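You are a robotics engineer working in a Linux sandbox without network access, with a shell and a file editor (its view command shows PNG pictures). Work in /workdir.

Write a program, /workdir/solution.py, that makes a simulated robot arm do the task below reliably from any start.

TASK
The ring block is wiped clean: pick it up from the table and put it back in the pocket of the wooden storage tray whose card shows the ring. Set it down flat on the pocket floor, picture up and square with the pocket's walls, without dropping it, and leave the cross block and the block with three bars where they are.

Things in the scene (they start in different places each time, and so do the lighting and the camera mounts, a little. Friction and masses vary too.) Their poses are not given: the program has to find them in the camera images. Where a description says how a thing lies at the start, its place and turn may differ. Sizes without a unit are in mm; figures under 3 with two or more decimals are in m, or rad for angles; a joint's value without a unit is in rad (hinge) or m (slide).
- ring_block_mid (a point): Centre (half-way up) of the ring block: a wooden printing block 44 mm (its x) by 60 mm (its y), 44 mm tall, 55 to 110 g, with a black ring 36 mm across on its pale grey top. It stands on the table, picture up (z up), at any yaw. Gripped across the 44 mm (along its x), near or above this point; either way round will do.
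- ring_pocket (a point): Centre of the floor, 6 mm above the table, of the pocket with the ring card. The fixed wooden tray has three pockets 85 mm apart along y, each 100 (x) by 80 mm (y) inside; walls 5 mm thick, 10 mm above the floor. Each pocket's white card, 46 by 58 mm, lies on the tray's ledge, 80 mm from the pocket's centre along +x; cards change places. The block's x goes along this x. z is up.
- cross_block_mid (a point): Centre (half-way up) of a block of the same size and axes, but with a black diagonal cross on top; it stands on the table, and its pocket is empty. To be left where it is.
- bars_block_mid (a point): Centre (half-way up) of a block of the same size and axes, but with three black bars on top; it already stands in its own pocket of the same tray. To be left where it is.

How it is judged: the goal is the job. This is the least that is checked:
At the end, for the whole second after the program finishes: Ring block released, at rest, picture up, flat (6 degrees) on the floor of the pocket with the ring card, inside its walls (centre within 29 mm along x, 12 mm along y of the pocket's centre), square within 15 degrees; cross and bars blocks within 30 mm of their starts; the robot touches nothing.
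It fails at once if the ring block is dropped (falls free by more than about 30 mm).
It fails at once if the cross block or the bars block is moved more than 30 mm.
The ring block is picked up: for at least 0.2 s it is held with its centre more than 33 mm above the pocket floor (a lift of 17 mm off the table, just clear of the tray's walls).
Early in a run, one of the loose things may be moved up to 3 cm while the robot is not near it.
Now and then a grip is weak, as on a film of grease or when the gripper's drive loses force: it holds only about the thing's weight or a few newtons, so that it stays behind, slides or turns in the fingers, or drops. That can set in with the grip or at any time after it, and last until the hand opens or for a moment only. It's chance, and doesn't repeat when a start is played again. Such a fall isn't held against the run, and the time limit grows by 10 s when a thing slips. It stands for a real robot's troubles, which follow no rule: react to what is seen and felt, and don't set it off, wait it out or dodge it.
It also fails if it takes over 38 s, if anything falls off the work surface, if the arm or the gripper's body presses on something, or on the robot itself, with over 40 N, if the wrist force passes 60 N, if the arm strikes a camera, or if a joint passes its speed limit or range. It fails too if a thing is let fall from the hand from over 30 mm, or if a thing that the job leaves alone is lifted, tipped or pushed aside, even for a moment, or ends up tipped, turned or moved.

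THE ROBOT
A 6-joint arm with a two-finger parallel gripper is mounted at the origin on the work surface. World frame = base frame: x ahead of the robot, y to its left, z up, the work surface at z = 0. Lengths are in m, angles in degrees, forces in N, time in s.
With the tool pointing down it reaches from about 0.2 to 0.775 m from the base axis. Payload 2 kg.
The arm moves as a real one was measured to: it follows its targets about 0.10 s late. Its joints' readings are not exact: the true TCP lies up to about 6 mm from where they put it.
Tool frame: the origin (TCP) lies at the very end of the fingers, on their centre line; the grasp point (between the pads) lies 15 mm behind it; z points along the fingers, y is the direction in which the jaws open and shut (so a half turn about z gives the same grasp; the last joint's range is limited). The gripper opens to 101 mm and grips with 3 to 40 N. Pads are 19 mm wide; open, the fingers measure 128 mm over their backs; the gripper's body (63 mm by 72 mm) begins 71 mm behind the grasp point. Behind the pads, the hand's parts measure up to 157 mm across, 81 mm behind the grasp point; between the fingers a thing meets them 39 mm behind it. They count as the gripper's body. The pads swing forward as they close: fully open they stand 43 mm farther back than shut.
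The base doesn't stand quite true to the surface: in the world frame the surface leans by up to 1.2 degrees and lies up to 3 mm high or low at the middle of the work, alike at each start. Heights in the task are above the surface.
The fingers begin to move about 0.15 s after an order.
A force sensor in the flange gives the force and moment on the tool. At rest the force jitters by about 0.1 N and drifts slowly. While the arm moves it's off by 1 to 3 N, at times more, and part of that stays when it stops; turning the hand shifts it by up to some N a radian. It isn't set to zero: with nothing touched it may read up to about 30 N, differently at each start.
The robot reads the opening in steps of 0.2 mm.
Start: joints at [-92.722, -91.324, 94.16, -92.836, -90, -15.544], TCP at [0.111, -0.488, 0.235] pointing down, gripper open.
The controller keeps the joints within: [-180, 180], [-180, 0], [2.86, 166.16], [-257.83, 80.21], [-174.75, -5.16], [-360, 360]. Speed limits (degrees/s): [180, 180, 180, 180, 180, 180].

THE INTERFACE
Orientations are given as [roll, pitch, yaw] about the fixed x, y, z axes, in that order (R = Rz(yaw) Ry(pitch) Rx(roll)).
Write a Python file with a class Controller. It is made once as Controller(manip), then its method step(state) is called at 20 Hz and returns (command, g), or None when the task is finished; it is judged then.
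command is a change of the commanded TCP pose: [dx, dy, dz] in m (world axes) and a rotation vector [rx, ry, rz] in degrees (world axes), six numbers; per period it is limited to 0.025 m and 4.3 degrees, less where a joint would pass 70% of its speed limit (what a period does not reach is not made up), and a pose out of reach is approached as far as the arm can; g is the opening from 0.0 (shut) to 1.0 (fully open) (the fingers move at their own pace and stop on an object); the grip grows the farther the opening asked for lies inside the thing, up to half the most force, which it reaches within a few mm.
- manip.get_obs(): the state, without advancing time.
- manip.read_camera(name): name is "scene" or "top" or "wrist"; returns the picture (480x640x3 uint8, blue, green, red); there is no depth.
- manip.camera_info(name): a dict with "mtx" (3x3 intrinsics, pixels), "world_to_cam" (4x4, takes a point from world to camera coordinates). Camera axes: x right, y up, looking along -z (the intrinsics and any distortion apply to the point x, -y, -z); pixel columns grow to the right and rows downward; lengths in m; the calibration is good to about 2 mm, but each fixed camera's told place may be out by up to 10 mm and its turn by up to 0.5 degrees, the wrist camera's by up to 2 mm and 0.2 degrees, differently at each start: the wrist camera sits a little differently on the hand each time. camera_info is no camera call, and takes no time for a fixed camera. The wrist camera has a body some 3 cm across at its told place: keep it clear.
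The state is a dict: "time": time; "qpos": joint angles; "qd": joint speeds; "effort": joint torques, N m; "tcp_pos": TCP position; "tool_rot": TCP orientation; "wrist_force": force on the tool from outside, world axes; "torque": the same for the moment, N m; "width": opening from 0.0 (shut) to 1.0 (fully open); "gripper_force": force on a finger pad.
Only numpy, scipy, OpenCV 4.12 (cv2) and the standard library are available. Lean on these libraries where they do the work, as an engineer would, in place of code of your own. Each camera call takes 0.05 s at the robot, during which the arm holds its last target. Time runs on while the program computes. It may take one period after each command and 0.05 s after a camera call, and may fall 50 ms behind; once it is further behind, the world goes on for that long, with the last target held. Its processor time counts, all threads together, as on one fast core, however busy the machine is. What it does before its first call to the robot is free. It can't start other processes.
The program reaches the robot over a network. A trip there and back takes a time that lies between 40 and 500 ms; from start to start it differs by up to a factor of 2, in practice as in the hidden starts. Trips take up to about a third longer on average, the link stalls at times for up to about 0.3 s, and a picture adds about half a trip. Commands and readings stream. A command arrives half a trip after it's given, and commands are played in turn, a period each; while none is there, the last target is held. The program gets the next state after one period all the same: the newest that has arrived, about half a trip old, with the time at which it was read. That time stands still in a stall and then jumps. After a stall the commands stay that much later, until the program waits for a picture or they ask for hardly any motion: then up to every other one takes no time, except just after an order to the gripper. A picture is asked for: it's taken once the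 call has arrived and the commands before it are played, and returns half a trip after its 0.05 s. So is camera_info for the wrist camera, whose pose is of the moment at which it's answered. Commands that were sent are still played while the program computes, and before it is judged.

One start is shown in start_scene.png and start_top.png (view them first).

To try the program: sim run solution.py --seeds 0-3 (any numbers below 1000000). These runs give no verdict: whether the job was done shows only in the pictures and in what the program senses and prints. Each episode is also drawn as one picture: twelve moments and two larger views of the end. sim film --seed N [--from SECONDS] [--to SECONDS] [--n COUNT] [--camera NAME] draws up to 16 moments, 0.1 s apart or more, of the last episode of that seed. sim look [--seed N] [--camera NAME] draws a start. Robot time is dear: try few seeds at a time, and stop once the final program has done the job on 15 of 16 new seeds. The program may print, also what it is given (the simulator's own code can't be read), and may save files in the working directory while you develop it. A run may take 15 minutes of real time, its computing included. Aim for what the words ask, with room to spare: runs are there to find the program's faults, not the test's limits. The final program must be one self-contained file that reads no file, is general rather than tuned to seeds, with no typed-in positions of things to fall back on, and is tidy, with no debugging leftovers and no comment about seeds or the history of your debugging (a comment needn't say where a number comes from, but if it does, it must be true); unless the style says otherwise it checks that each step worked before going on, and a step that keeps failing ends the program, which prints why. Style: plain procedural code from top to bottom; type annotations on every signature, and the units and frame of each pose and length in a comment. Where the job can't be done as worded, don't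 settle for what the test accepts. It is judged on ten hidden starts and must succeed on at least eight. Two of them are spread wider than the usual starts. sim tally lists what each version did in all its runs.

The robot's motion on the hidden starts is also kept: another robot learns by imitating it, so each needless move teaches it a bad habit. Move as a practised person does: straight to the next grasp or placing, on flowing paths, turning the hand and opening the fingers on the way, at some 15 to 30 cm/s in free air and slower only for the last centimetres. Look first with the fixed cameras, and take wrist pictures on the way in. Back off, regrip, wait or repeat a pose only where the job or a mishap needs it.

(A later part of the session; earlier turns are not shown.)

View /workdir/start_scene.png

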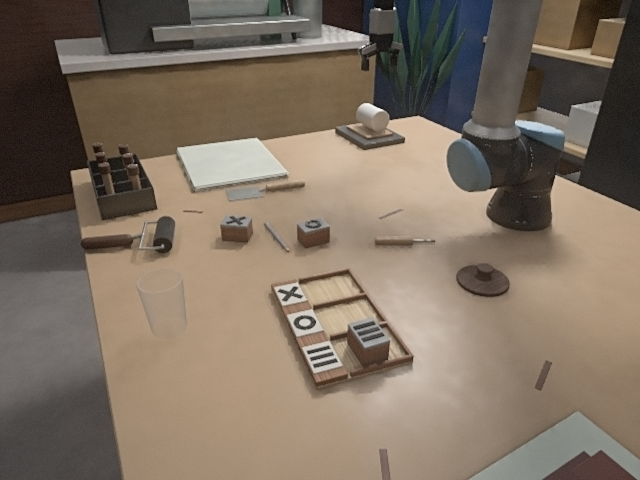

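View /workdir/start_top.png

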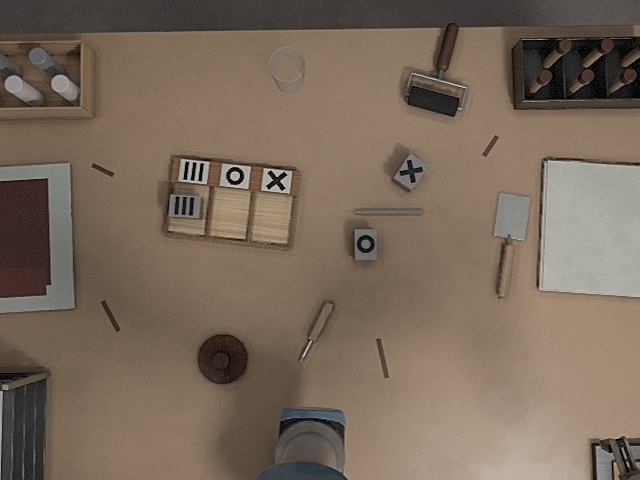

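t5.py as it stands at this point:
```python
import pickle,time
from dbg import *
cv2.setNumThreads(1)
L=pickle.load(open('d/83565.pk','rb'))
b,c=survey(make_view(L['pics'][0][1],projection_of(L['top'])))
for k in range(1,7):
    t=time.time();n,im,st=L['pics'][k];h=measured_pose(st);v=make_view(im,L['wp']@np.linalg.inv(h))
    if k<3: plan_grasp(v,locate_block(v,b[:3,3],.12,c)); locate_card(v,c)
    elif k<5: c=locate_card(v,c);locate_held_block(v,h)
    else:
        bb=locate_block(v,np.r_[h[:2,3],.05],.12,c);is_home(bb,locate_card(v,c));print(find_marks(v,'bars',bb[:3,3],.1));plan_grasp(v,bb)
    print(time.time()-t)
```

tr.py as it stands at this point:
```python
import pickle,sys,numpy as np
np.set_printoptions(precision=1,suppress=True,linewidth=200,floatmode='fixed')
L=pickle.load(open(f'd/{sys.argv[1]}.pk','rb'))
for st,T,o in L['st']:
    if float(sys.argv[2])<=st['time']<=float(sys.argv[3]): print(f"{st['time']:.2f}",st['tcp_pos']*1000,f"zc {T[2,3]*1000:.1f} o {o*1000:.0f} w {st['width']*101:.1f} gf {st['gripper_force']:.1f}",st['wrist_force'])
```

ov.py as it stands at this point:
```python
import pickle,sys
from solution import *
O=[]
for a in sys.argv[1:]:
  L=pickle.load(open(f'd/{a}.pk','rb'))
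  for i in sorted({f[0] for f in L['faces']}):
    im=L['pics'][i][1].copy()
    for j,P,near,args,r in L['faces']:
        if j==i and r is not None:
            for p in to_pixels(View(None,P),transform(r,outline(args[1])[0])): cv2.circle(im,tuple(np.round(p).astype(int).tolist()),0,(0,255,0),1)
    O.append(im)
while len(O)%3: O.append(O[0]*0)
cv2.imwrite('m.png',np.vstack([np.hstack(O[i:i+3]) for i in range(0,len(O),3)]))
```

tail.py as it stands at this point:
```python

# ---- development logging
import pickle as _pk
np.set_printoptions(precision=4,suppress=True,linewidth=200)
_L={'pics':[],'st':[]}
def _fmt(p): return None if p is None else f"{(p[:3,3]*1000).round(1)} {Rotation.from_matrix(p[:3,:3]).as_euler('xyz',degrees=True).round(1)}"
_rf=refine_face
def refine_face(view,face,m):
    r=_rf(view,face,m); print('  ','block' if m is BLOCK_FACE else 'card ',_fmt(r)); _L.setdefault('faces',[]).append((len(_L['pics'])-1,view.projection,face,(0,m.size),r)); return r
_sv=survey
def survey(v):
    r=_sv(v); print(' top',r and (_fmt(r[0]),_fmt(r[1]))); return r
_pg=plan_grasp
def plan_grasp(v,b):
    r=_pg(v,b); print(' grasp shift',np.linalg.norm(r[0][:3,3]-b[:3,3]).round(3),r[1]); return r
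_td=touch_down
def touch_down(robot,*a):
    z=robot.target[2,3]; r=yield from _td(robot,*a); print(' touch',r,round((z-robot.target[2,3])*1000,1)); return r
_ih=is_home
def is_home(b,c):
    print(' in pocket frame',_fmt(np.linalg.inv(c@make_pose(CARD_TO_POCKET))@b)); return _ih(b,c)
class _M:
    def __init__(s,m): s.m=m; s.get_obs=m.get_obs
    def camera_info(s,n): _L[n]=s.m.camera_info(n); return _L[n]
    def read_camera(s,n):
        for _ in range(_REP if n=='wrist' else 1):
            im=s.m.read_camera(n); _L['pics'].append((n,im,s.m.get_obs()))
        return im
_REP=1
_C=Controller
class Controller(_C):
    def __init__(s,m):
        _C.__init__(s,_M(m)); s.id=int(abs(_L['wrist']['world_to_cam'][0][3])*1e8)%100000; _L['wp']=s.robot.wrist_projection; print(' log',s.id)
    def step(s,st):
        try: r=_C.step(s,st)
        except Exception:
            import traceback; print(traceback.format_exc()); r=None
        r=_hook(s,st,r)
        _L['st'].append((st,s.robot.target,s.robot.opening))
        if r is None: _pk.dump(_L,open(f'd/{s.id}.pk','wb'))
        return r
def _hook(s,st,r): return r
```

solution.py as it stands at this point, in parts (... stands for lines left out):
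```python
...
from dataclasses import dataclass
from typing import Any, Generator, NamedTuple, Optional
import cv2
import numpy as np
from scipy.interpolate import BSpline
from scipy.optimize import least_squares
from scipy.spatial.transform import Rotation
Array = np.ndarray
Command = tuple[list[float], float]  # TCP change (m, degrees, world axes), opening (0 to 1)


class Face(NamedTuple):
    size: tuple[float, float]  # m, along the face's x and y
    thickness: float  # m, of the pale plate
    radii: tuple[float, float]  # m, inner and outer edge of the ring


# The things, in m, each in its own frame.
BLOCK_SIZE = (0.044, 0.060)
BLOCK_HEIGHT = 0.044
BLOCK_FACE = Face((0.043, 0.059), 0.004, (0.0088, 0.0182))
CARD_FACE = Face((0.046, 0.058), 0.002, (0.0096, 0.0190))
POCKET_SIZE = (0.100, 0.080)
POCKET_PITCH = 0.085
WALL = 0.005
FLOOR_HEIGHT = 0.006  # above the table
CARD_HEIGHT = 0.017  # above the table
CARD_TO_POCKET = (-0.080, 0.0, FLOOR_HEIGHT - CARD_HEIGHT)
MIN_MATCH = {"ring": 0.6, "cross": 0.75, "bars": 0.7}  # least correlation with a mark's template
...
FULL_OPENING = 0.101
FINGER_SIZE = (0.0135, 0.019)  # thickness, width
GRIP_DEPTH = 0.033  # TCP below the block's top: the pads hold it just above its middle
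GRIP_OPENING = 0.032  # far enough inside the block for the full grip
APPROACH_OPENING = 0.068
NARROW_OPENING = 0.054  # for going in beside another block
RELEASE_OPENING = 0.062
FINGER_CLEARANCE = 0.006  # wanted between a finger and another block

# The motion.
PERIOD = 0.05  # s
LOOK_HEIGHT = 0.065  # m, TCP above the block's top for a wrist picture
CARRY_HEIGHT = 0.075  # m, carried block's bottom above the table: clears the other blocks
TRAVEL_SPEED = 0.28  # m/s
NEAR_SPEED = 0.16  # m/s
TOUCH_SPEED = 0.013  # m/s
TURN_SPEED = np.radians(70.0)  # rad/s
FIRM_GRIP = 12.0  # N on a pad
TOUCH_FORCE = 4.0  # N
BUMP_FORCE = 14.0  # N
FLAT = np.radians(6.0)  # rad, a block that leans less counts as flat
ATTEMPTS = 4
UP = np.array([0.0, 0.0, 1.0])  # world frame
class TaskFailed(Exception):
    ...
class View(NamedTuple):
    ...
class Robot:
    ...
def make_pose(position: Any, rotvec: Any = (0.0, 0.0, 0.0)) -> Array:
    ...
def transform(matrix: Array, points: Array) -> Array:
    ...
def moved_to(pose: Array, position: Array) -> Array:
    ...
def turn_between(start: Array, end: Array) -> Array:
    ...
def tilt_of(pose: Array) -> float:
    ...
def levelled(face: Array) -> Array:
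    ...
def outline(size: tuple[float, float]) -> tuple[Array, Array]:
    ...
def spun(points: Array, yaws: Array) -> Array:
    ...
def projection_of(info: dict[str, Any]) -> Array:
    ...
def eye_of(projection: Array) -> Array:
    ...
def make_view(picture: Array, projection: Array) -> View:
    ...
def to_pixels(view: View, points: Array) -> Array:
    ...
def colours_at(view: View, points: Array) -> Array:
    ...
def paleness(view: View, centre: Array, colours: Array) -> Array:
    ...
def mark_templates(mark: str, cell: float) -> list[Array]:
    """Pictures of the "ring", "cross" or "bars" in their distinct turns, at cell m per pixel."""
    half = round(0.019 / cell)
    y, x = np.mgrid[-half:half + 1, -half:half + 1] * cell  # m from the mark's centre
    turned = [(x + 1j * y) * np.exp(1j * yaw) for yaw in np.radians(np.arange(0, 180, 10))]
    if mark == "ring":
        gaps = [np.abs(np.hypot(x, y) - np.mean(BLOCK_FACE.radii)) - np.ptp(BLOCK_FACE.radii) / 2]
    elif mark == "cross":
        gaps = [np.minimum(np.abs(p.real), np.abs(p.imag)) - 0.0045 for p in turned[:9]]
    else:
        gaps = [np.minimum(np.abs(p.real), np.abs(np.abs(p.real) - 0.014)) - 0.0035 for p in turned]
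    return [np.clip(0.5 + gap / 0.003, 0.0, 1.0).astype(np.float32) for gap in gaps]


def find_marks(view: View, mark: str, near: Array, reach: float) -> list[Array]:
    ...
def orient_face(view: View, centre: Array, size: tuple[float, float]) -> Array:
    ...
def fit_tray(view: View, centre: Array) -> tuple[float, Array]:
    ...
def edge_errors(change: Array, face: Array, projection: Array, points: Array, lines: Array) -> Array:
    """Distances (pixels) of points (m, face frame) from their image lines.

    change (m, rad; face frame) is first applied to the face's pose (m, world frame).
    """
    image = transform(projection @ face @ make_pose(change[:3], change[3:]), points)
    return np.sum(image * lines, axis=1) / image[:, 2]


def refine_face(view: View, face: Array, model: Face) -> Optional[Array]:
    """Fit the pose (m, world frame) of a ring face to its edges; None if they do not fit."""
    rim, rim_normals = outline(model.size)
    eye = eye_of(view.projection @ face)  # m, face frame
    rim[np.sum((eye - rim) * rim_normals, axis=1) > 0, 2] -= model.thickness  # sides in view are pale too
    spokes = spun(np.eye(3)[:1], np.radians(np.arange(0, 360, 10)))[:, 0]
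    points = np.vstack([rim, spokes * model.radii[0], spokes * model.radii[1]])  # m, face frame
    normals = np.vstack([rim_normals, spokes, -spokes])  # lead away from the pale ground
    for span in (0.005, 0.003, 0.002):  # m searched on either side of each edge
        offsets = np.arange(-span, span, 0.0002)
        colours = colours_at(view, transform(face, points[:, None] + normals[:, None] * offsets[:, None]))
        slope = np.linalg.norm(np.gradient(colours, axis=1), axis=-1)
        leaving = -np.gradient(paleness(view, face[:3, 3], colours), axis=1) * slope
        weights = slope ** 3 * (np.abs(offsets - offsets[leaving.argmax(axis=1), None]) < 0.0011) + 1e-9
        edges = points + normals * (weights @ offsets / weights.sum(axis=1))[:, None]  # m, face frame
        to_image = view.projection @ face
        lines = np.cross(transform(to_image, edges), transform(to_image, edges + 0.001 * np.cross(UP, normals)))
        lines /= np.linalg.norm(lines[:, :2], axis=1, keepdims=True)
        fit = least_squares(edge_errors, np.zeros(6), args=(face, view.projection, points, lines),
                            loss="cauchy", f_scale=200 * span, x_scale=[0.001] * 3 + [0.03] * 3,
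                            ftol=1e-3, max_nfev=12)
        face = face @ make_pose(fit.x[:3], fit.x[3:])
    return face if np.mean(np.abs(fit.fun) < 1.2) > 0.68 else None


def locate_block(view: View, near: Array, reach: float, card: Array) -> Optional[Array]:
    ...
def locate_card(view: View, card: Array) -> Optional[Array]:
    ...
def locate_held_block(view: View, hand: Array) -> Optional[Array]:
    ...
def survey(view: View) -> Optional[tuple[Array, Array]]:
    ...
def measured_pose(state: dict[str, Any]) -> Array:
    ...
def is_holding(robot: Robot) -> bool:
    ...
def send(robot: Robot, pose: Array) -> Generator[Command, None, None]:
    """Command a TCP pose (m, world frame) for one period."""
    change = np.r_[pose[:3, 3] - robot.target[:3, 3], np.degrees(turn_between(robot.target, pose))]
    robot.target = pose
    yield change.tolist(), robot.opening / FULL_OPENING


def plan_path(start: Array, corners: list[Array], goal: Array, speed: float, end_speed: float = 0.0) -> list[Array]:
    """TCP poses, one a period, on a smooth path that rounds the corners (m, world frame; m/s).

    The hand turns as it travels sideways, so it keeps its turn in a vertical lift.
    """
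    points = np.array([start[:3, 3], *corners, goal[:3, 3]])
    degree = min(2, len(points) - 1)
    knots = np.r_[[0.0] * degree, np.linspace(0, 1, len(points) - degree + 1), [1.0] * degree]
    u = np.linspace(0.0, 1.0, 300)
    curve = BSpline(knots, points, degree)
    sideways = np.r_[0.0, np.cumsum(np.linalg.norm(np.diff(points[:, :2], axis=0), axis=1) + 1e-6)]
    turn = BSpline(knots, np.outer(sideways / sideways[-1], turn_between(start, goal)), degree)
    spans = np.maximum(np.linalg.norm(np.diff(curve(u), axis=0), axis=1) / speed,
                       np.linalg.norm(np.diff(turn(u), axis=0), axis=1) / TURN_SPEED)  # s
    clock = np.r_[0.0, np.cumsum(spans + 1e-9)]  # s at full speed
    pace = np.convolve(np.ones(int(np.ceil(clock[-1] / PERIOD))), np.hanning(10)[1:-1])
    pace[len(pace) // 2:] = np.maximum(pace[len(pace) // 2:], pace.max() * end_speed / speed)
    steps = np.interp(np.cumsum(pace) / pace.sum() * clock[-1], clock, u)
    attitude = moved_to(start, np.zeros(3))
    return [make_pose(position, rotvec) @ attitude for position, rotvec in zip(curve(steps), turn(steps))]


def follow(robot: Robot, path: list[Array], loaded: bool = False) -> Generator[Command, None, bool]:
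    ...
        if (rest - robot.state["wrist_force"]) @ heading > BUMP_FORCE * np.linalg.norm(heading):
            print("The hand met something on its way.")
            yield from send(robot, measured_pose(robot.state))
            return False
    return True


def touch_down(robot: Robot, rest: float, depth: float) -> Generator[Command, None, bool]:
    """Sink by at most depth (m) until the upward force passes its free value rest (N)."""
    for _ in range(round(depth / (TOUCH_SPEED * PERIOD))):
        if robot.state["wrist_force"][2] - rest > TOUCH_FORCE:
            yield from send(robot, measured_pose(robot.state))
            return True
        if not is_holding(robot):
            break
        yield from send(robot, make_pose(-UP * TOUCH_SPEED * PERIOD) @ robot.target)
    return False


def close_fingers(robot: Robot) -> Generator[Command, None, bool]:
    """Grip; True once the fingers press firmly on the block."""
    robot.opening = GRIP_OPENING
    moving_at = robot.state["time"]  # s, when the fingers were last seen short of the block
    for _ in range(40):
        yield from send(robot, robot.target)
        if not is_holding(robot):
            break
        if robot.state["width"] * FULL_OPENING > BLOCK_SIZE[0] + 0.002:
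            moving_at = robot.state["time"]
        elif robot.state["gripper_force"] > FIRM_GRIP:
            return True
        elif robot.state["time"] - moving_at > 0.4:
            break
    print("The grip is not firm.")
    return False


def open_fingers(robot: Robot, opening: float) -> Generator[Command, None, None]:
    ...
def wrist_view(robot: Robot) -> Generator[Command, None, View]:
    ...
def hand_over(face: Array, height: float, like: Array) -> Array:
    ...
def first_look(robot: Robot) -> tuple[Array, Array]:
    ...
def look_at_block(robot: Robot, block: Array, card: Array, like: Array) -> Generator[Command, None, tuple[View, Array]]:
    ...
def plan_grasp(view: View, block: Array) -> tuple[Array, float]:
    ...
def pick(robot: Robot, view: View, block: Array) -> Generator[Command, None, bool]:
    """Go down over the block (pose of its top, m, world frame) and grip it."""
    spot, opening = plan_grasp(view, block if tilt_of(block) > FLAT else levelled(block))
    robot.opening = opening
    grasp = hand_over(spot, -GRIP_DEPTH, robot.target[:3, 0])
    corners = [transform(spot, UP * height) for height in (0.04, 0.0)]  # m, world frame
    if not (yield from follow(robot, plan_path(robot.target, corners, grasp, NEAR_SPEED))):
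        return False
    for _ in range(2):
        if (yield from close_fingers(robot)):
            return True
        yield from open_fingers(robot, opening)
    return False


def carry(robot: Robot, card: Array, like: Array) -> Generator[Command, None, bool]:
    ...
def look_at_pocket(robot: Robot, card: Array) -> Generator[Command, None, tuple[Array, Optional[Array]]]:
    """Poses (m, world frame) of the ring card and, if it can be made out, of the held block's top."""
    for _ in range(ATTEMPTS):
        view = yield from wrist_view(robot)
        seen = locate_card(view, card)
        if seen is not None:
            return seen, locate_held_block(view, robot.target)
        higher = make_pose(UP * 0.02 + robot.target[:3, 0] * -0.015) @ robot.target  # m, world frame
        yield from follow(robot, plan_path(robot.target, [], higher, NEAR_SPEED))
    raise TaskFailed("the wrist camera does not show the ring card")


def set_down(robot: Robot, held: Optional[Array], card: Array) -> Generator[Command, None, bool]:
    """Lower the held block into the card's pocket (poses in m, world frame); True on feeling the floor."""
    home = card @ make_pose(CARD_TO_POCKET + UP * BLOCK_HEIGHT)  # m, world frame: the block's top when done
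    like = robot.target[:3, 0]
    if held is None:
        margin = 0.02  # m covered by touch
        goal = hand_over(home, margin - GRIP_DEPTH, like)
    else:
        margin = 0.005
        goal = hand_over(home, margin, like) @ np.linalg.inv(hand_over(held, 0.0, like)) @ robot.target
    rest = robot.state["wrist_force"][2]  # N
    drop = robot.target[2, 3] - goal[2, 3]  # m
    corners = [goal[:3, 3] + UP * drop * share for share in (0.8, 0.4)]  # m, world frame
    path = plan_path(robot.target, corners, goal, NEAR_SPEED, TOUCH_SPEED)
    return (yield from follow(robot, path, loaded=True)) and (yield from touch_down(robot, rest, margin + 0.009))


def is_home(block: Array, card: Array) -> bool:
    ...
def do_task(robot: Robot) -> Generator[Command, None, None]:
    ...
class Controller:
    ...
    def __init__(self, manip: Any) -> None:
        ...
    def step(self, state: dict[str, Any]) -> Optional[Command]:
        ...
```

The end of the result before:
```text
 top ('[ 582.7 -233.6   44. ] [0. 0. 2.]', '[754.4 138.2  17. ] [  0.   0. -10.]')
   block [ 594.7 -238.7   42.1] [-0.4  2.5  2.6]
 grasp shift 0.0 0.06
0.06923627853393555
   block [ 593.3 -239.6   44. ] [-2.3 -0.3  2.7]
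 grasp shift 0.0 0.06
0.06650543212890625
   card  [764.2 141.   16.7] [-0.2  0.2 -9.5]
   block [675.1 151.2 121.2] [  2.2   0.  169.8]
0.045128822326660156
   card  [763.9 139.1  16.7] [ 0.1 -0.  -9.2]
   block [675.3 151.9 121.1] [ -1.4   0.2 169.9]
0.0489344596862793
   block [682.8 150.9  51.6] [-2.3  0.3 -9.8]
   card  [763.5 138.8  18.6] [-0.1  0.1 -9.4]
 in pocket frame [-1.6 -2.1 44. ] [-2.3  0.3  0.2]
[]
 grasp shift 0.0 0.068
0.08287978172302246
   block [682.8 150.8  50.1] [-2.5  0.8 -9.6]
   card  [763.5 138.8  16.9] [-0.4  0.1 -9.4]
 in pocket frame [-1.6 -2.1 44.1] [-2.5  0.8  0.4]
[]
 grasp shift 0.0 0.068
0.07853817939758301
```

```bash
cd /workdir; cat >> t5.py <<'E'
ys=np.arange(.055,.12,.001)
print(colours_at(v,transform(bb,np.array([[[.005,y,0] for y in ys]])))[0,:,0].round())
print(colours_at(v,transform(bb,np.array([[[x,.087,0] for x in np.arange(-.03,.035,.001)]])))[0,:,0].round())
for m in (.65,.6,.55,.5): MIN_MATCH['bars']=m;print(m,find_marks(v,'bars',bb[:3,3],.1))
E
python3 t5.py | tail -9; sim run dbg.py --seeds 20-23
```

```text
0.0759592056274414
[39. 39. 39. 40. 39. 38. 37. 37. 38. 37. 27. 12. 13. 15. 15. 14. 14. 14. 13. 14. 26. 33. 33. 34. 34. 25. 12. 13. 14. 14. 14. 13. 13. 12. 17. 29. 36. 36. 36. 35. 26. 11. 10. 13. 13. 13. 13. 12. 11.
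 13. 24. 35. 37. 37. 37. 37. 38. 37. 36. 36. 43. 47. 48. 48. 47.]
[47. 47. 46. 47. 46. 46. 46. 45. 45. 44. 40. 39. 40. 40. 41. 40. 36. 34. 35. 33. 18. 12. 13. 13. 13. 13. 13. 14. 13. 14. 13. 13. 13. 13. 14. 13. 12. 13. 13. 12. 13. 13. 13. 13. 13. 13. 14. 14. 13.
 13. 14. 14. 14. 13. 13. 13. 22. 38. 38. 37. 41. 43. 45. 46. 43.]
0.65 [array([0.7023, 0.2303, 0.0501])]
0.6 [array([0.7023, 0.2303, 0.0501])]
0.55 [array([0.7023, 0.2303, 0.0501])]
0.5 [array([0.7023, 0.2303, 0.0501])]
seed 20: ran (11.42 s, 0.11 s of it while the program computed)
  peaks (forces smoothed over 0.04 s; joint_speed as a share of its limit): {'wrist_N': 17.75, 'joint_speed': 0.28}
  printed:
     log 83632
     top ('[ 551.8 -256.4   44. ] [  0.   0. -18.]', '[584.1 222.3  17. ] [0. 0. 1.]')
       block [ 555.  -271.2   50. ] [ -4.    0.5 -18.7]
     grasp shift 0.0 0.068
       card  [588.8 233.8  20.5] [-0.2 -0.1  0.6]
       block None
       block None
       block None
     touch True 19.1
       block [508.8 231.5  55.3] [-3.4  1.3  1.2]
       card  [588.4 232.5  21.9] [-0.5  0.3  0.5]
     in pocket frame [ 0.4  0.4 44.4] [-3.4  1.3  0.2]
    The ring block stands in its pocket.
seed 21: ran (10.46 s, 0.05 s of it while the program computed)
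  peaks (forces smoothed over 0.04 s; joint_speed as a share of its limit): {'wrist_N': 35.03, 'joint_speed': 0.57}
  printed:
     log 83465
     top ('[ 401.  -258.1   44. ] [ 0.  0. 78.]', '[532.2  19.6  17. ] [ 0.  0. -4.]')
       block [ 396.5 -267.4   48.8] [-1.4 -0.8 78.8]
     grasp shift 0.0 0.068
       card  [526.1  10.8  19.7] [ 0.   0.3 -3.6]
       block None
       block None
       block None
     touch True 19.5
       block [445.9  17.8  52.7] [-1.5 -1.1 -3.7]
       card  [525.8  10.4  19.9] [-0.1  0.2 -3.3]
     in pocket frame [-0.2  1.8 43.8] [-1.5 -1.1  0.3]
    The ring block stands in its pocket.
seed 22: ran (11.34 s, 0.06 s of it while the program computed)
  peaks (forces smoothed over 0.04 s; joint_speed as a share of its limit): {'wrist_N': 15.44, 'joint_speed': 0.45}
  printed:
     log 83509
     top ('[ 661.7 -251.8   44. ] [ 0.  0. 68.]', '[725.6  76.1  17. ] [ 0.  0. -1.]')
       block [ 667.7 -246.6   45. ] [-1.4  0.2 67.1]
     grasp shift 0.0 0.068
       card  [730.9  85.   16.5] [ 0.1  0.4 -0.2]
       block None
       block None
     touch True 19.8
       block [650.4  87.4  49.8] [-0.8 -0.2 -0.7]
       card  [730.5  84.1  17.5] [0.1 0.6 0.1]
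     in pocket frame [-0.1  1.9 43.3] [-0.8 -0.2  0.3]
    The ring block stands in its pocket.
seed 23: ran (11.29 s, 0.05 s of it while the program computed)
  peaks (forces smoothed over 0.04 s; joint_speed as a share of its limit): {'wrist_N': 50.09, 'joint_speed': 0.26}
  printed:
     log 83551
     top ('[ 561.7 -269.8   44. ] [ 0.  0. 30.]', '[735.4 216.6  17. ] [ 0.  0. -9.]')
       block [ 578.2 -287.    49.9] [-3.5  0.1 30. ]
     grasp shift 0.0 0.068
       card  [736.7 227.7  19.6] [ 0.  -0.1 -8.8]
       block [655.7 229.3 118.2] [  2.9  -0.1 170.9]
     touch True 5.1
       block [657.9 240.3  53. ] [-2.  -0.4 -9. ]
       card  [736.  226.6  20.8] [ 0.2  0.5 -8.7]
     in pocket frame [ 0.7  1.3 43.2] [-2.  -0.4  0. ]
    The ring block stands in its pocket.
seed 20 drawn, picture: /workdir/pics/film_7_20.png
seed 21 drawn, picture: /workdir/pics/film_7_21.png
seed 22 drawn, picture: /workdir/pics/film_7_22.png
seed 23 drawn, picture: /workdir/pics/film_7_23.png
4 run
```

```bash
cd /workdir; for i in 83551 83465 83632 83509; do echo $i; python3 tr.py $i 0 20 | grep -B7 -A5 -m1 "o 62"; done; python3 tr.py 83551 3.2 9 | awk 'NR%2'; python3 ov.py 83632 83465 83551
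```

View /workdir/m.png

```text
83551
8.01 [658.3 240.0  24.0] zc 18.9 o 32 w 43.7 gf 19.5 [-8.0  3.5 -1.5]
8.06 [658.3 240.0  23.4] zc 18.2 o 32 w 43.7 gf 19.5 [-7.3  3.2 -1.7]
8.11 [658.3 240.0  22.7] zc 17.6 o 32 w 43.7 gf 19.5 [-7.7  3.9 -1.9]
8.16 [658.3 240.0  22.1] zc 16.9 o 32 w 43.7 gf 19.5 [-8.1  3.6 -1.5]
8.21 [658.3 240.0  21.4] zc 16.3 o 32 w 43.7 gf 19.5 [-8.1  3.6 -1.7]
8.26 [658.3 240.0  20.8] zc 15.6 o 32 w 43.7 gf 19.5 [-7.7  3.7 -1.3]
8.31 [658.3 239.9  20.3] zc 20.3 o 32 w 43.7 gf 20.3 [-13.1   1.8   8.9]
8.36 [658.4 239.9  20.2] zc 20.3 o 62 w 43.7 gf 21.1 [-17.1   0.8  16.0]
8.41 [658.4 239.9  20.1] zc 20.3 o 62 w 43.7 gf 21.8 [-21.3  -0.1  23.1]
8.46 [658.5 240.0  19.9] zc 20.3 o 62 w 43.7 gf 22.0 [-22.3   0.3  27.0]
8.51 [658.5 240.0  19.7] zc 20.3 o 62 w 43.7 gf 22.5 [-25.8  -0.4  33.4]
8.56 [658.5 240.1  19.6] zc 20.3 o 62 w 43.7 gf 23.1 [-29.6  -1.9  42.0]
8.61 [658.5 240.1  19.5] zc 20.3 o 62 w 43.7 gf 22.9 [-31.7  -2.5  46.8]
83465
7.60 [446.3  16.4  24.1] zc 21.5 o 32 w 43.7 gf 19.3 [-3.5  3.4 -0.3]
7.65 [446.3  16.4  23.4] zc 20.9 o 32 w 43.7 gf 19.3 [-3.5  3.0 -0.5]
7.70 [446.3  16.4  22.8] zc 20.2 o 32 w 43.7 gf 19.3 [-3.5  3.4 -0.6]
7.75 [446.3  16.4  22.1] zc 19.6 o 32 w 43.7 gf 19.3 [-3.5  3.4 -0.3]
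7.80 [446.3  16.4  21.5] zc 18.9 o 32 w 43.7 gf 19.3 [-3.4  3.3 -0.1]
7.85 [446.3  16.4  20.8] zc 18.3 o 32 w 43.7 gf 19.3 [-3.0  3.7 -0.4]
7.90 [446.3  16.5  20.2] zc 20.2 o 32 w 43.7 gf 20.4 [-8.4  7.7 12.0]
7.95 [446.3  16.6  19.9] zc 20.2 o 62 w 43.7 gf 21.5 [-16.0   9.7  24.0]
8.00 [446.2  16.7  19.6] zc 20.2 o 62 w 43.7 gf 22.5 [-21.2  10.4  37.5]
8.05 [446.1  16.7  19.9] zc 20.2 o 62 w 43.7 gf 19.7 [-10.5   5.6   9.7]
8.10 [446.3  16.6  20.1] zc 20.2 o 62 w 43.7 gf 19.3 [-3.9  3.5 -1.2]
8.15 [446.3  16.5  20.2] zc 20.2 o 62 w 43.7 gf 19.3 [-3.8  3.3 -1.5]
8.20 [446.3  16.5  20.2] zc 20.2 o 62 w 47.7 gf 0.0 [-3.9  3.8  0.0]
83632
8.63 [508.7 232.4  25.4] zc 23.0 o 32 w 43.7 gf 19.7 [ 7.2 -1.2  1.0]
8.69 [508.7 232.4  24.6] zc 22.3 o 32 w 43.7 gf 19.7 [ 6.9 -2.0  0.8]
8.74 [508.7 232.4  24.0] zc 21.7 o 32 w 43.7 gf 19.7 [ 6.9 -1.1  0.9]
8.78 [508.8 232.4  23.4] zc 21.0 o 32 w 43.7 gf 19.7 [ 7.4 -1.4  0.8]
8.84 [508.7 232.4  22.7] zc 20.4 o 32 w 43.7 gf 19.7 [ 7.0 -1.3  1.3]
8.89 [508.7 232.4  22.0] zc 19.7 o 32 w 43.7 gf 19.7 [ 7.0 -1.6  1.2]
8.94 [508.7 232.4  21.4] zc 21.4 o 32 w 43.7 gf 20.2 [ 5.7 -3.6  6.5]
8.99 [508.9 232.3  21.1] zc 21.4 o 62 w 43.7 gf 21.4 [ 1.2 -5.2 18.3]
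9.04 [509.1 232.4  21.1] zc 21.4 o 62 w 43.7 gf 21.3 [ 2.1 -4.7 17.4]
9.09 [509.0 232.5  21.4] zc 21.4 o 62 w 43.7 gf 20.0 [ 6.4 -1.6  4.6]
9.14 [508.9 232.5  21.5] zc 21.4 o 62 w 43.7 gf 19.8 [ 7.7 -1.4  1.9]
9.19 [508.9 232.5  21.5] zc 21.4 o 62 w 44.1 gf 1.7 [ 7.0 -1.4  1.5]
9.24 [508.8 232.4  21.4] zc 21.7 o 62 w 49.6 gf 0.0 [ 7.4 -1.3  1.5]
83509
8.51 [650.9  86.4  20.6] zc 18.3 o 32 w 43.7 gf 19.8 [ -3.2  -6.1 -12.3]
8.56 [650.9  86.4  19.9] zc 17.7 o 32 w 43.7 gf 19.8 [ -3.5  -6.3 -12.1]
8.61 [650.9  86.4  19.3] zc 17.0 o 32 w 43.7 gf 19.8 [ -3.1  -6.0 -11.6]
8.66 [650.9  86.4  18.6] zc 16.4 o 32 w 43.7 gf 19.8 [ -2.6  -5.8 -11.8]
8.71 [650.9  86.4  18.0] zc 15.7 o 32 w 43.7 gf 19.8 [ -3.2  -6.1 -11.5]
8.76 [650.9  86.4  17.4] zc 15.1 o 32 w 43.7 gf 19.8 [ -3.2  -6.1 -11.5]
8.81 [650.9  86.4  16.7] zc 16.7 o 32 w 43.7 gf 20.3 [-5.1 -3.7 -5.3]
8.86 [651.0  86.5  16.5] zc 16.7 o 62 w 43.7 gf 21.1 [-10.3  -4.5   3.4]
8.91 [651.0  86.5  16.5] zc 16.7 o 62 w 43.7 gf 21.1 [-10.6  -5.1   3.3]
8.96 [650.9  86.5  16.7] zc 16.7 o 62 w 43.7 gf 20.1 [-4.9 -5.8 -7.0]
9.01 [650.9  86.4  16.8] zc 16.7 o 62 w 43.7 gf 20.0 [-3.8 -5.8 -9.2]
9.06 [650.9  86.4  16.8] zc 16.7 o 62 w 44.2 gf 3.3 [ -3.0  -6.0 -11.1]
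9.11 [650.9  86.4  16.8] zc 17.0 o 62 w 49.8 gf 0.0 [ -3.0  -6.0 -10.1]
3.20 [ 573.4 -281.9   90.9] zc 59.4 o 68 w 67.9 gf 0.0 [-8.6  6.5 -0.1]
3.30 [ 577.1 -285.9   76.9] zc 43.9 o 68 w 67.9 gf 0.0 [-8.4  5.1 -0.1]
3.40 [ 578.1 -286.9   61.7] zc 29.6 o 68 w 67.9 gf 0.0 [-8.4  6.3 -0.6]
3.50 [ 578.2 -287.0   46.3] zc 20.2 o 68 w 67.9 gf 0.0 [-7.2  6.3 -0.7]
3.60 [ 578.2 -287.0   32.0] zc 17.1 o 68 w 67.9 gf 0.0 [-8.6  5.2 -0.7]
3.70 [ 578.0 -286.9   22.0] zc 16.9 o 32 w 67.9 gf 0.0 [-9.0  6.1 -1.2]
3.80 [ 578.0 -286.9   17.7] zc 16.9 o 32 w 67.9 gf 0.0 [-8.4  6.2 -1.0]
3.90 [ 578.1 -287.0   16.9] zc 16.9 o 32 w 67.9 gf 0.0 [-8.5  5.6 -0.8]
4.00 [ 578.2 -287.0   16.9] zc 16.9 o 32 w 59.8 gf 0.0 [-8.2  5.8 -0.8]
4.10 [ 578.2 -287.0   16.9] zc 16.9 o 32 w 47.1 gf 0.0 [-8.3  5.8 -1.2]
4.20 [ 578.3 -287.1   17.1] zc 18.9 o 32 w 43.7 gf 19.8 [-8.2  6.0  1.9]
4.30 [ 578.3 -287.1   17.2] zc 29.8 o 32 w 43.7 gf 19.6 [-7.4  5.3 -0.3]
4.40 [ 578.0 -286.8   18.9] zc 51.8 o 32 w 43.7 gf 19.5 [-8.4  5.7 -2.9]
4.50 [ 577.9 -286.4   28.4] zc 77.9 o 32 w 43.7 gf 19.5 [-8.3  6.0 -3.1]
4.60 [ 578.3 -284.5   48.3] zc 95.9 o 32 w 43.7 gf 19.5 [-8.0  6.0 -3.6]
4.70 [ 579.7 -277.5   73.3] zc 96.7 o 32 w 43.7 gf 19.5 [-8.0  4.8 -2.1]
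4.80 [ 582.8 -260.1   91.9] zc 96.0 o 32 w 43.7 gf 19.5 [-8.3  5.2 -0.1]
4.90 [ 586.6 -234.2   96.4] zc 95.4 o 32 w 43.7 gf 19.5 [-8.8  4.8 -1.2]
5.00 [ 590.5 -206.8   96.1] zc 94.8 o 32 w 43.7 gf 19.5 [-7.3  6.3 -1.3]
5.10 [ 594.7 -179.3   95.4] zc 94.1 o 32 w 43.7 gf 19.5 [-8.3  6.1 -0.8]
5.20 [ 598.8 -151.9   94.8] zc 93.5 o 32 w 43.7 gf 19.5 [-7.5  6.3 -3.4]
5.30 [ 603.0 -124.6   94.2] zc 92.8 o 32 w 43.7 gf 19.5 [-8.0  4.7 -1.3]
5.40 [607.1 -97.2  93.5] zc 92.2 o 32 w 43.7 gf 19.5 [-7.6  3.9 -1.6]
5.50 [611.2 -69.8  92.9] zc 91.6 o 32 w 43.7 gf 19.5 [-7.6  5.3 -1.7]
5.60 [615.4 -42.4  92.2] zc 90.9 o 32 w 43.7 gf 19.5 [-7.5  4.4 -2.6]
5.70 [619.5 -15.0  91.6] zc 90.3 o 32 w 43.7 gf 19.5 [-8.6  5.6 -2.2]
5.80 [623.7  12.4  90.9] zc 89.7 o 32 w 43.7 gf 19.5 [-8.5  4.1 -2.1]
5.90 [627.8  39.8  90.3] zc 89.0 o 32 w 43.7 gf 19.5 [-8.0  4.1 -0.8]
6.00 [632.0  67.2  89.7] zc 88.4 o 32 w 43.7 gf 19.5 [-8.2  4.0 -1.1]
6.10 [636.1  94.6  89.0] zc 87.8 o 32 w 43.7 gf 19.5 [-8.8  4.2 -0.9]
6.20 [640.3 121.9  88.4] zc 87.1 o 32 w 43.7 gf 19.5 [-6.8  3.6 -0.7]
6.30 [644.5 149.3  87.8] zc 86.5 o 32 w 43.7 gf 19.5 [-7.8  3.7 -2.2]
6.40 [648.6 176.6  87.1] zc 86.1 o 32 w 43.7 gf 19.5 [-7.1  3.1 -0.9]
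6.50 [652.4 202.0  86.5] zc 86.0 o 32 w 43.7 gf 19.5 [-8.3  4.2 -1.5]
6.60 [654.9 219.9  86.0] zc 86.0 o 32 w 43.7 gf 19.5 [-7.7  3.5 -1.9]
6.86 [656.3 229.1  85.8] zc 85.2 o 32 w 43.7 gf 19.5 [-8.3  3.1 -2.8]
6.96 [656.3 229.1  85.8] zc 80.3 o 32 w 43.7 gf 19.5 [-8.2  2.8 -2.4]
7.06 [656.6 229.9  85.0] zc 69.0 o 32 w 43.7 gf 19.5 [-7.8  3.1 -1.9]
7.06 [656.6 229.9  85.0] zc 53.5 o 32 w 43.7 gf 19.5 [-7.8  3.1 -1.9]
7.06 [656.6 229.9  85.0] zc 38.8 o 32 w 43.7 gf 19.5 [-7.8  3.1 -1.9]
7.36 [657.6 236.5  75.2] zc 29.2 o 32 w 43.7 gf 19.5 [-7.5  2.7 -0.9]
7.46 [658.5 238.6  68.9] zc 26.0 o 32 w 43.7 gf 19.5 [-7.4  4.1 -1.1]
7.56 [658.5 239.8  54.6] zc 24.7 o 32 w 43.7 gf 19.5 [-7.8  4.0 -2.4]
7.66 [658.3 239.9  40.1] zc 23.4 o 32 w 43.7 gf 19.5 [-6.7  4.2 -2.6]
7.76 [658.1 239.9  30.2] zc 22.1 o 32 w 43.7 gf 19.5 [-8.1  4.1 -2.7]
7.86 [658.2 239.9  26.2] zc 20.8 o 32 w 43.7 gf 19.5 [-8.0  3.6 -2.1]
7.96 [658.3 239.9  24.7] zc 19.5 o 32 w 43.7 gf 19.5 [-8.1  3.8 -1.9]
8.06 [658.3 240.0  23.4] zc 18.2 o 32 w 43.7 gf 19.5 [-7.3  3.2 -1.7]
8.16 [658.3 240.0  22.1] zc 16.9 o 32 w 43.7 gf 19.5 [-8.1  3.6 -1.5]
8.26 [658.3 240.0  20.8] zc 15.6 o 32 w 43.7 gf 19.5 [-7.7  3.7 -1.3]
8.36 [658.4 239.9  20.2] zc 20.3 o 62 w 43.7 gf 21.1 [-17.1   0.8  16.0]
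8.46 [658.5 240.0  19.9] zc 20.3 o 62 w 43.7 gf 22.0 [-22.3   0.3  27.0]
8.56 [658.5 240.1  19.6] zc 20.3 o 62 w 43.7 gf 23.1 [-29.6  -1.9  42.0]
8.66 [658.4 240.1  20.0] zc 20.3 o 62 w 43.7 gf 19.2 [-11.5   3.2   8.0]
8.76 [658.4 240.0  20.3] zc 20.3 o 62 w 43.7 gf 19.4 [-7.3  3.8 -1.3]
8.86 [658.4 239.9  20.4] zc 20.7 o 62 w 52.9 gf 0.0 [-7.4  4.1 -0.6]
8.96 [658.4 239.9  20.3] zc 26.1 o 62 w 61.9 gf 0.0 [-7.5  3.9 -0.9]
```

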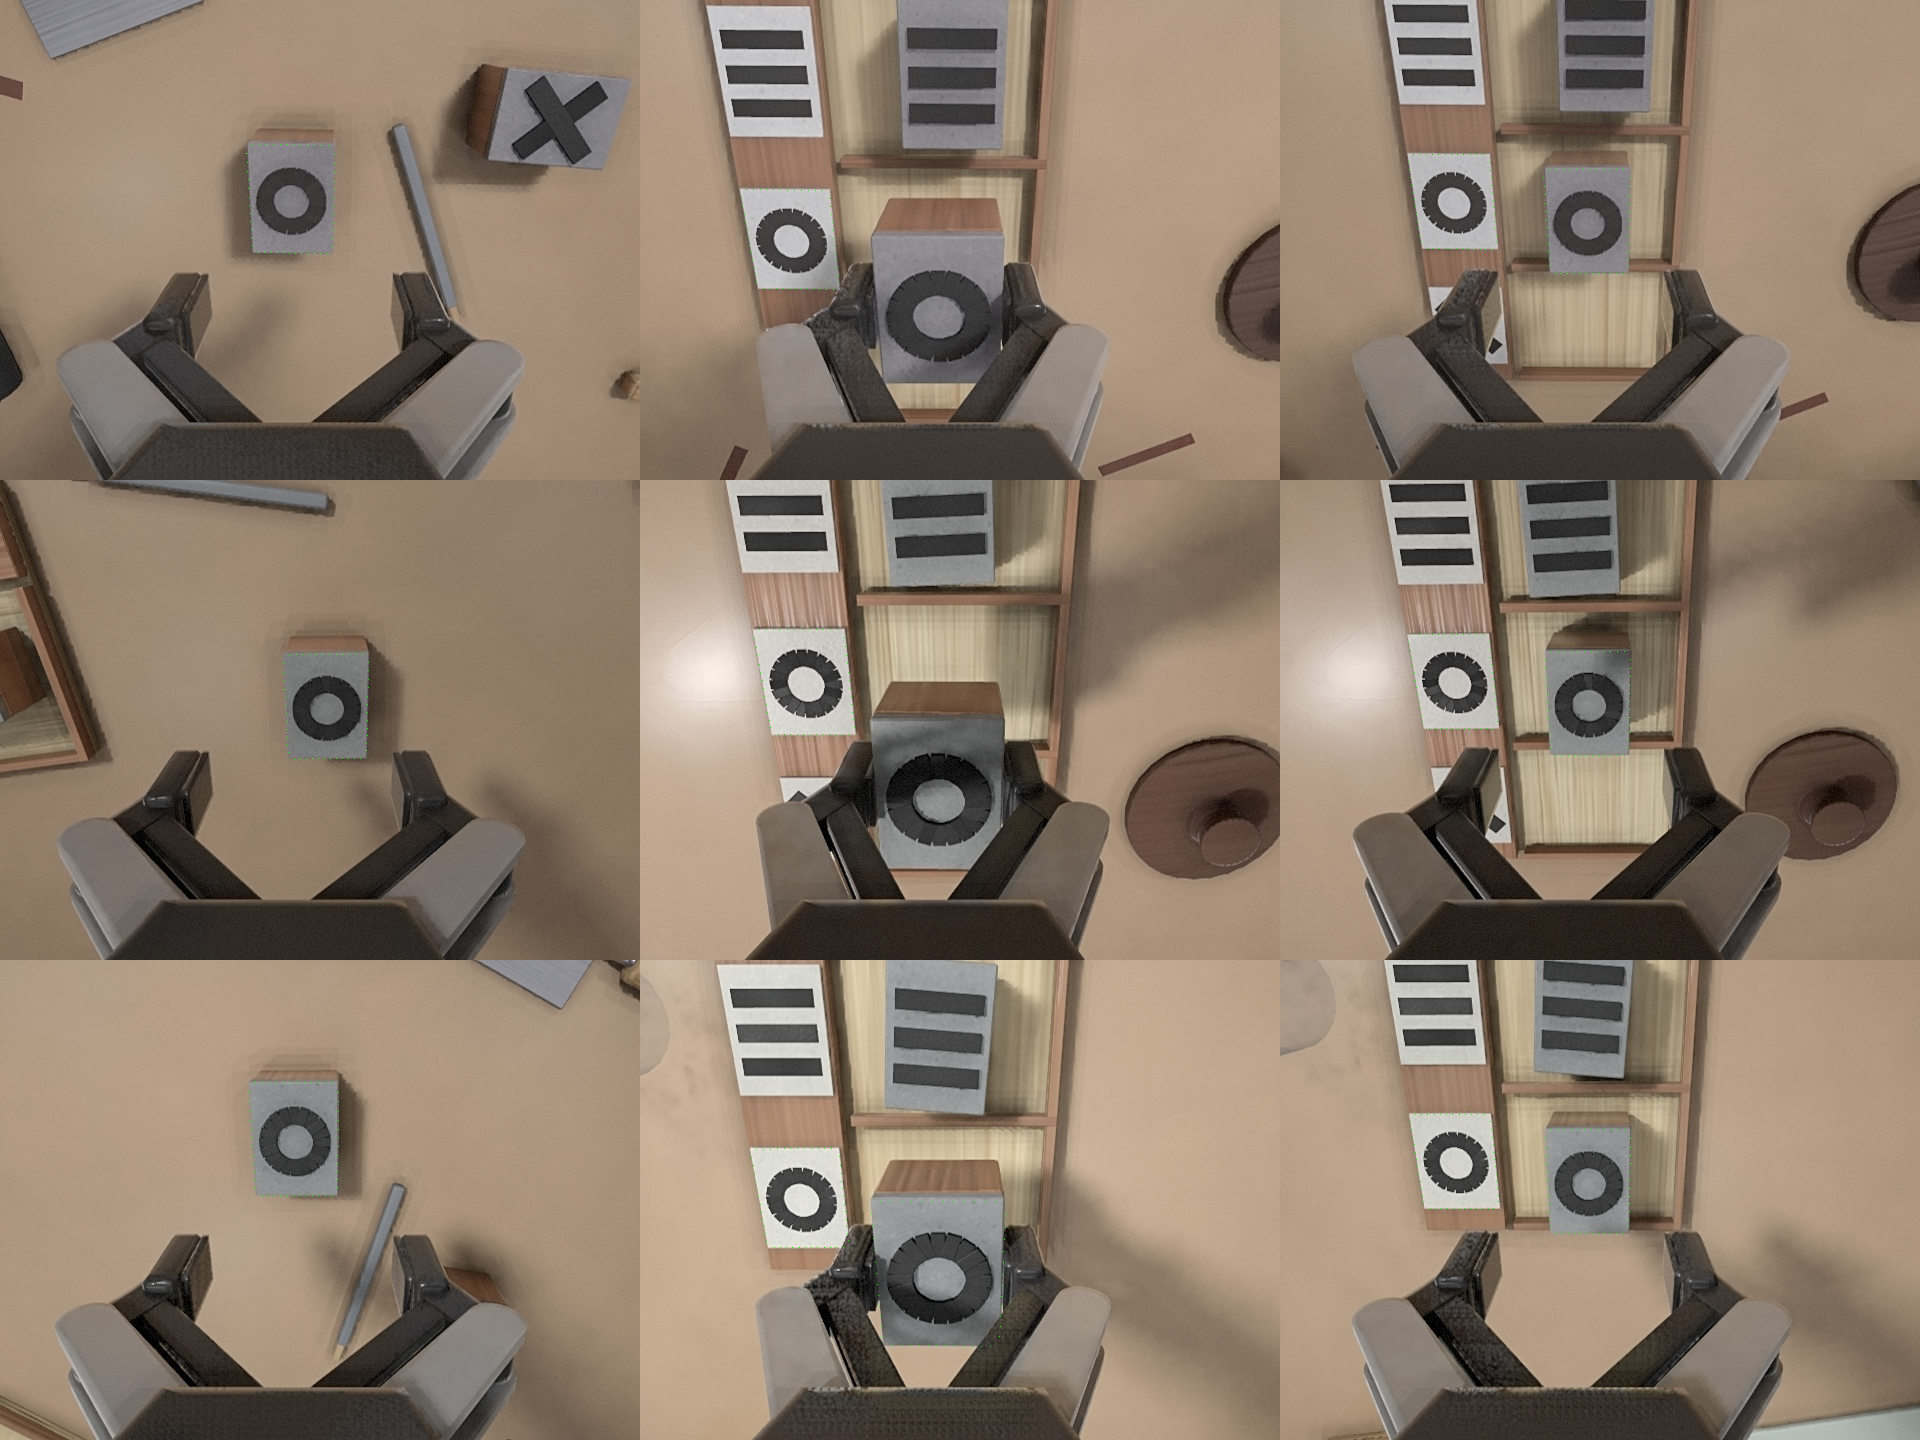

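```bash
cd /workdir; cat > ed.py <<'E'
s=open('solution.py').read()
def rep(a,b):
    global s
    assert s.count(a)==1,(a,s.count(a)); s=s.replace(a,b)
def between(a,b,new):
    global s
    i=s.index(a);j=s.index(b,i);s=s[:i]+new+s[j:]
def save():
    open('solution.py','w').write(s);open('dbg.py','w').write(s+open('tail.py').read())
E
python3 - <<'E'
from ed import *
between("def touch_down","def close_fingers",'''def touch_down(robot: Robot, rest: float, depth: float) -> Generator[Command, None, bool]:
    """Sink by at most depth (m) until the upward force passes its free value rest (N).

    The target leads the measured height only a little, which bounds the force however late the link is.
    """
    lowest = robot.target[2, 3] - depth  # m, world frame
    for _ in range(150):
        if robot.state["wrist_force"][2] - rest > TOUCH_FORCE:
            yield from send(robot, measured_pose(robot.state))
            return True
        if robot.target[2, 3] < lowest or not is_holding(robot):
            break
        sink = np.clip(robot.target[2, 3] - robot.state["tcp_pos"][2] + TOUCH_LEAD, 0.0, TOUCH_SPEED * PERIOD)  # m
        yield from send(robot, make_pose(-UP * sink) @ robot.target)
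    return False


''')
rep("TOUCH_SPEED = 0.013  # m/s","TOUCH_SPEED = 0.008  # m/s\nTOUCH_LEAD = 0.0014  # m, target below the measured TCP while feeling for the floor")
rep(", end_speed: float = 0.0","")
rep("    pace[len(pace) // 2:] = np.maximum(pace[len(pace) // 2:], pace.max() * end_speed / speed)\n","")
rep("NEAR_SPEED, TOUCH_SPEED)","NEAR_SPEED)")
rep("- 0.014)) - 0.0035","- 0.015)) - 0.0047")
between("    rim, rim_normals = outline(model.size)","    eye =","""    rim, rim_normals = outline(model.size)
    shown = np.abs(rim[:, 0]) < model.shown
    rim, rim_normals = rim[shown], rim_normals[shown]
""")
rep("edge of the ring\n","edge of the ring\n    shown: float = np.inf  # m, the outline can be seen up to this far along x from the centre\n")
rep("CARD_FACE =","HELD_FACE = BLOCK_FACE._replace(shown=0.013)  # the fingers hide its sides\nCARD_FACE =")
rep("""lines /= np.linalg.norm(lines[:, :2], axis=1, keepdims=True)
""","""scale = np.linalg.norm(np.diff(to_pixels(view, transform(face, 0.01 * spokes[::18])), axis=0)) / 20  # pixels per mm
        lines /= scale * np.linalg.norm(lines[:, :2], axis=1, keepdims=True)
""")
rep("f_scale=200 * span","f_scale=120 * span")
rep("np.abs(fit.fun) < 1.2) > 0.68","np.abs(fit.fun) < 0.65) > 0.72")
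rep("Distances (pixels) of points","Distances (mm on the face) of points")
save()
E
sed -i "s/'block' if m is BLOCK_FACE else 'card '/'block' if m is BLOCK_FACE else 'card ' if m is CARD_FACE else 'held '/" tail.py
sed 's/^    return face if np.mean/    print("     inl",np.mean(np.abs(fit.fun) < 0.65).round(2),fit.fun[-72:-36].mean().round(2),fit.fun[-36:].mean().round(2))\n&/' solution.py | cat - tail.py > dbg2.py
cat > t6.py <<'E'
import pickle,time
from dbg2 import *
from dbg2 import _fmt
for i,ks in ((83565,(2,4,6)),(83632,(1,2,3)),(83465,(1,2,3)),(83509,(1,2,3)),(83551,(1,2,3))):
  L=pickle.load(open(f'd/{i}.pk','rb'))
  b,c=survey(make_view(L['pics'][0][1],projection_of(L['top'])))
  for j,k in enumerate(ks):
    n,im,st=L['pics'][k];h=measured_pose(st);v=make_view(im,L['wp']@np.linalg.inv(h))
    if j==0: locate_block(v,b[:3,3],.12,c)
    elif j==1:
        c=locate_card(v,c);r=locate_held_block(v,h); print('INHAND',r is not None and _fmt(np.linalg.inv(h)@r))
    else: bb=locate_block(v,np.r_[h[:2,3],.05],.12,c);print(find_marks(v,'bars',bb[:3,3],.1))
E
python3 t6.py
```

```text
 top ('[ 582.7 -233.6   44. ] [0. 0. 2.]', '[754.4 138.2  17. ] [  0.   0. -10.]')
     inl 0.97 0.06 0.19
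   block [ 593.3 -239.5   43.9] [-2.1 -0.   2.7]
     inl 1.0 0.03 -0.01
   card  [763.8 139.1  16.7] [ 0.1 -0.  -9.2]
     inl 0.82 0.22 -0.06
   block [675.3 151.9 121.1] [ -1.5   0.2 170.1]
INHAND [  0.    0.3 -35.3] [180.   0.  90.]
     inl 1.0 -0.06 0.02
   block [682.9 150.9  49.8] [-2.3  0.7 -9.7]
[array([0.7039, 0.2304, 0.0498])]
 top ('[ 551.8 -256.4   44. ] [  0.   0. -18.]', '[584.1 222.3  17. ] [0. 0. 1.]')
     inl 0.99 -0.05 -0.02
   block [ 555.1 -271.1   49.6] [ -3.7   0.5 -18.7]
     inl 1.0 0.06 -0.01
   card  [588.8 233.8  20.5] [-0.2 -0.1  0.6]
     inl 0.78 0.23 0.26
   block [503.7 220.4 117.9] [  2.4  -0.1 179.5]
INHAND [  0.4   0.3 -32. ] [180.   0.  90.]
     inl 0.98 0.03 0.01
   block [508.8 231.7  54.9] [-3.1  1.1  1.1]
[]
 top ('[ 401.  -258.1   44. ] [ 0.  0. 78.]', '[532.2  19.6  17. ] [ 0.  0. -4.]')
     inl 0.99 -0.01 0.02
   block [ 396.6 -267.4   49. ] [-1.7 -0.3 78.7]
     inl 1.0 -0.0 0.03
   card  [526.1  10.8  19.7] [-0.   0.3 -3.5]
     inl 0.78 0.27 0.38
   block [452.   25.8 118.8] [  1.4  -0.1 175.6]
INHAND [ -0.7   0.3 -32.8] [180.   0.  90.]
     inl 0.98 -0.0 0.17
   block [445.9  17.8  52.7] [-1.5 -1.1 -3.7]
[array([ 0.4459, -0.0692,  0.0527])]
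 top ('[ 661.7 -251.8   44. ] [ 0.  0. 68.]', '[725.6  76.1  17. ] [ 0.  0. -1.]')
     inl 0.9 0.24 0.3
   block [ 667.7 -246.6   45. ] [-1.3  0.1 67.1]
     inl 1.0 -0.02 0.11
   card  [730.9  85.   16.6] [ 0.   0.4 -0.2]
     inl 0.7 0.33 0.44
   block None
     inl 0.7 0.34 0.43
   block None
INHAND False
     inl 0.92 0.14 0.23
   block [650.4  87.4  49.8] [-0.8 -0.2 -0.7]
[array([0.6459, 0.1654, 0.0498])]
 top ('[ 561.7 -269.8   44. ] [ 0.  0. 30.]', '[735.4 216.6  17. ] [ 0.  0. -9.]')
     inl 1.0 -0.02 -0.01
   block [ 578.2 -287.    49.9] [-3.4 -0.  30. ]
     inl 0.98 0.01 -0.0
   card  [736.7 227.7  19.6] [-0.  -0.1 -8.8]
     inl 0.84 0.16 0.29
   block [655.7 229.2 118.4] [  2.8  -0.3 171. ]
INHAND [ -0.1   0.6 -32.6] [180.   0.  90.]
     inl 1.0 -0.0 0.08
   block [657.9 240.4  52.9] [-2.  -0.3 -8.9]
[]
```

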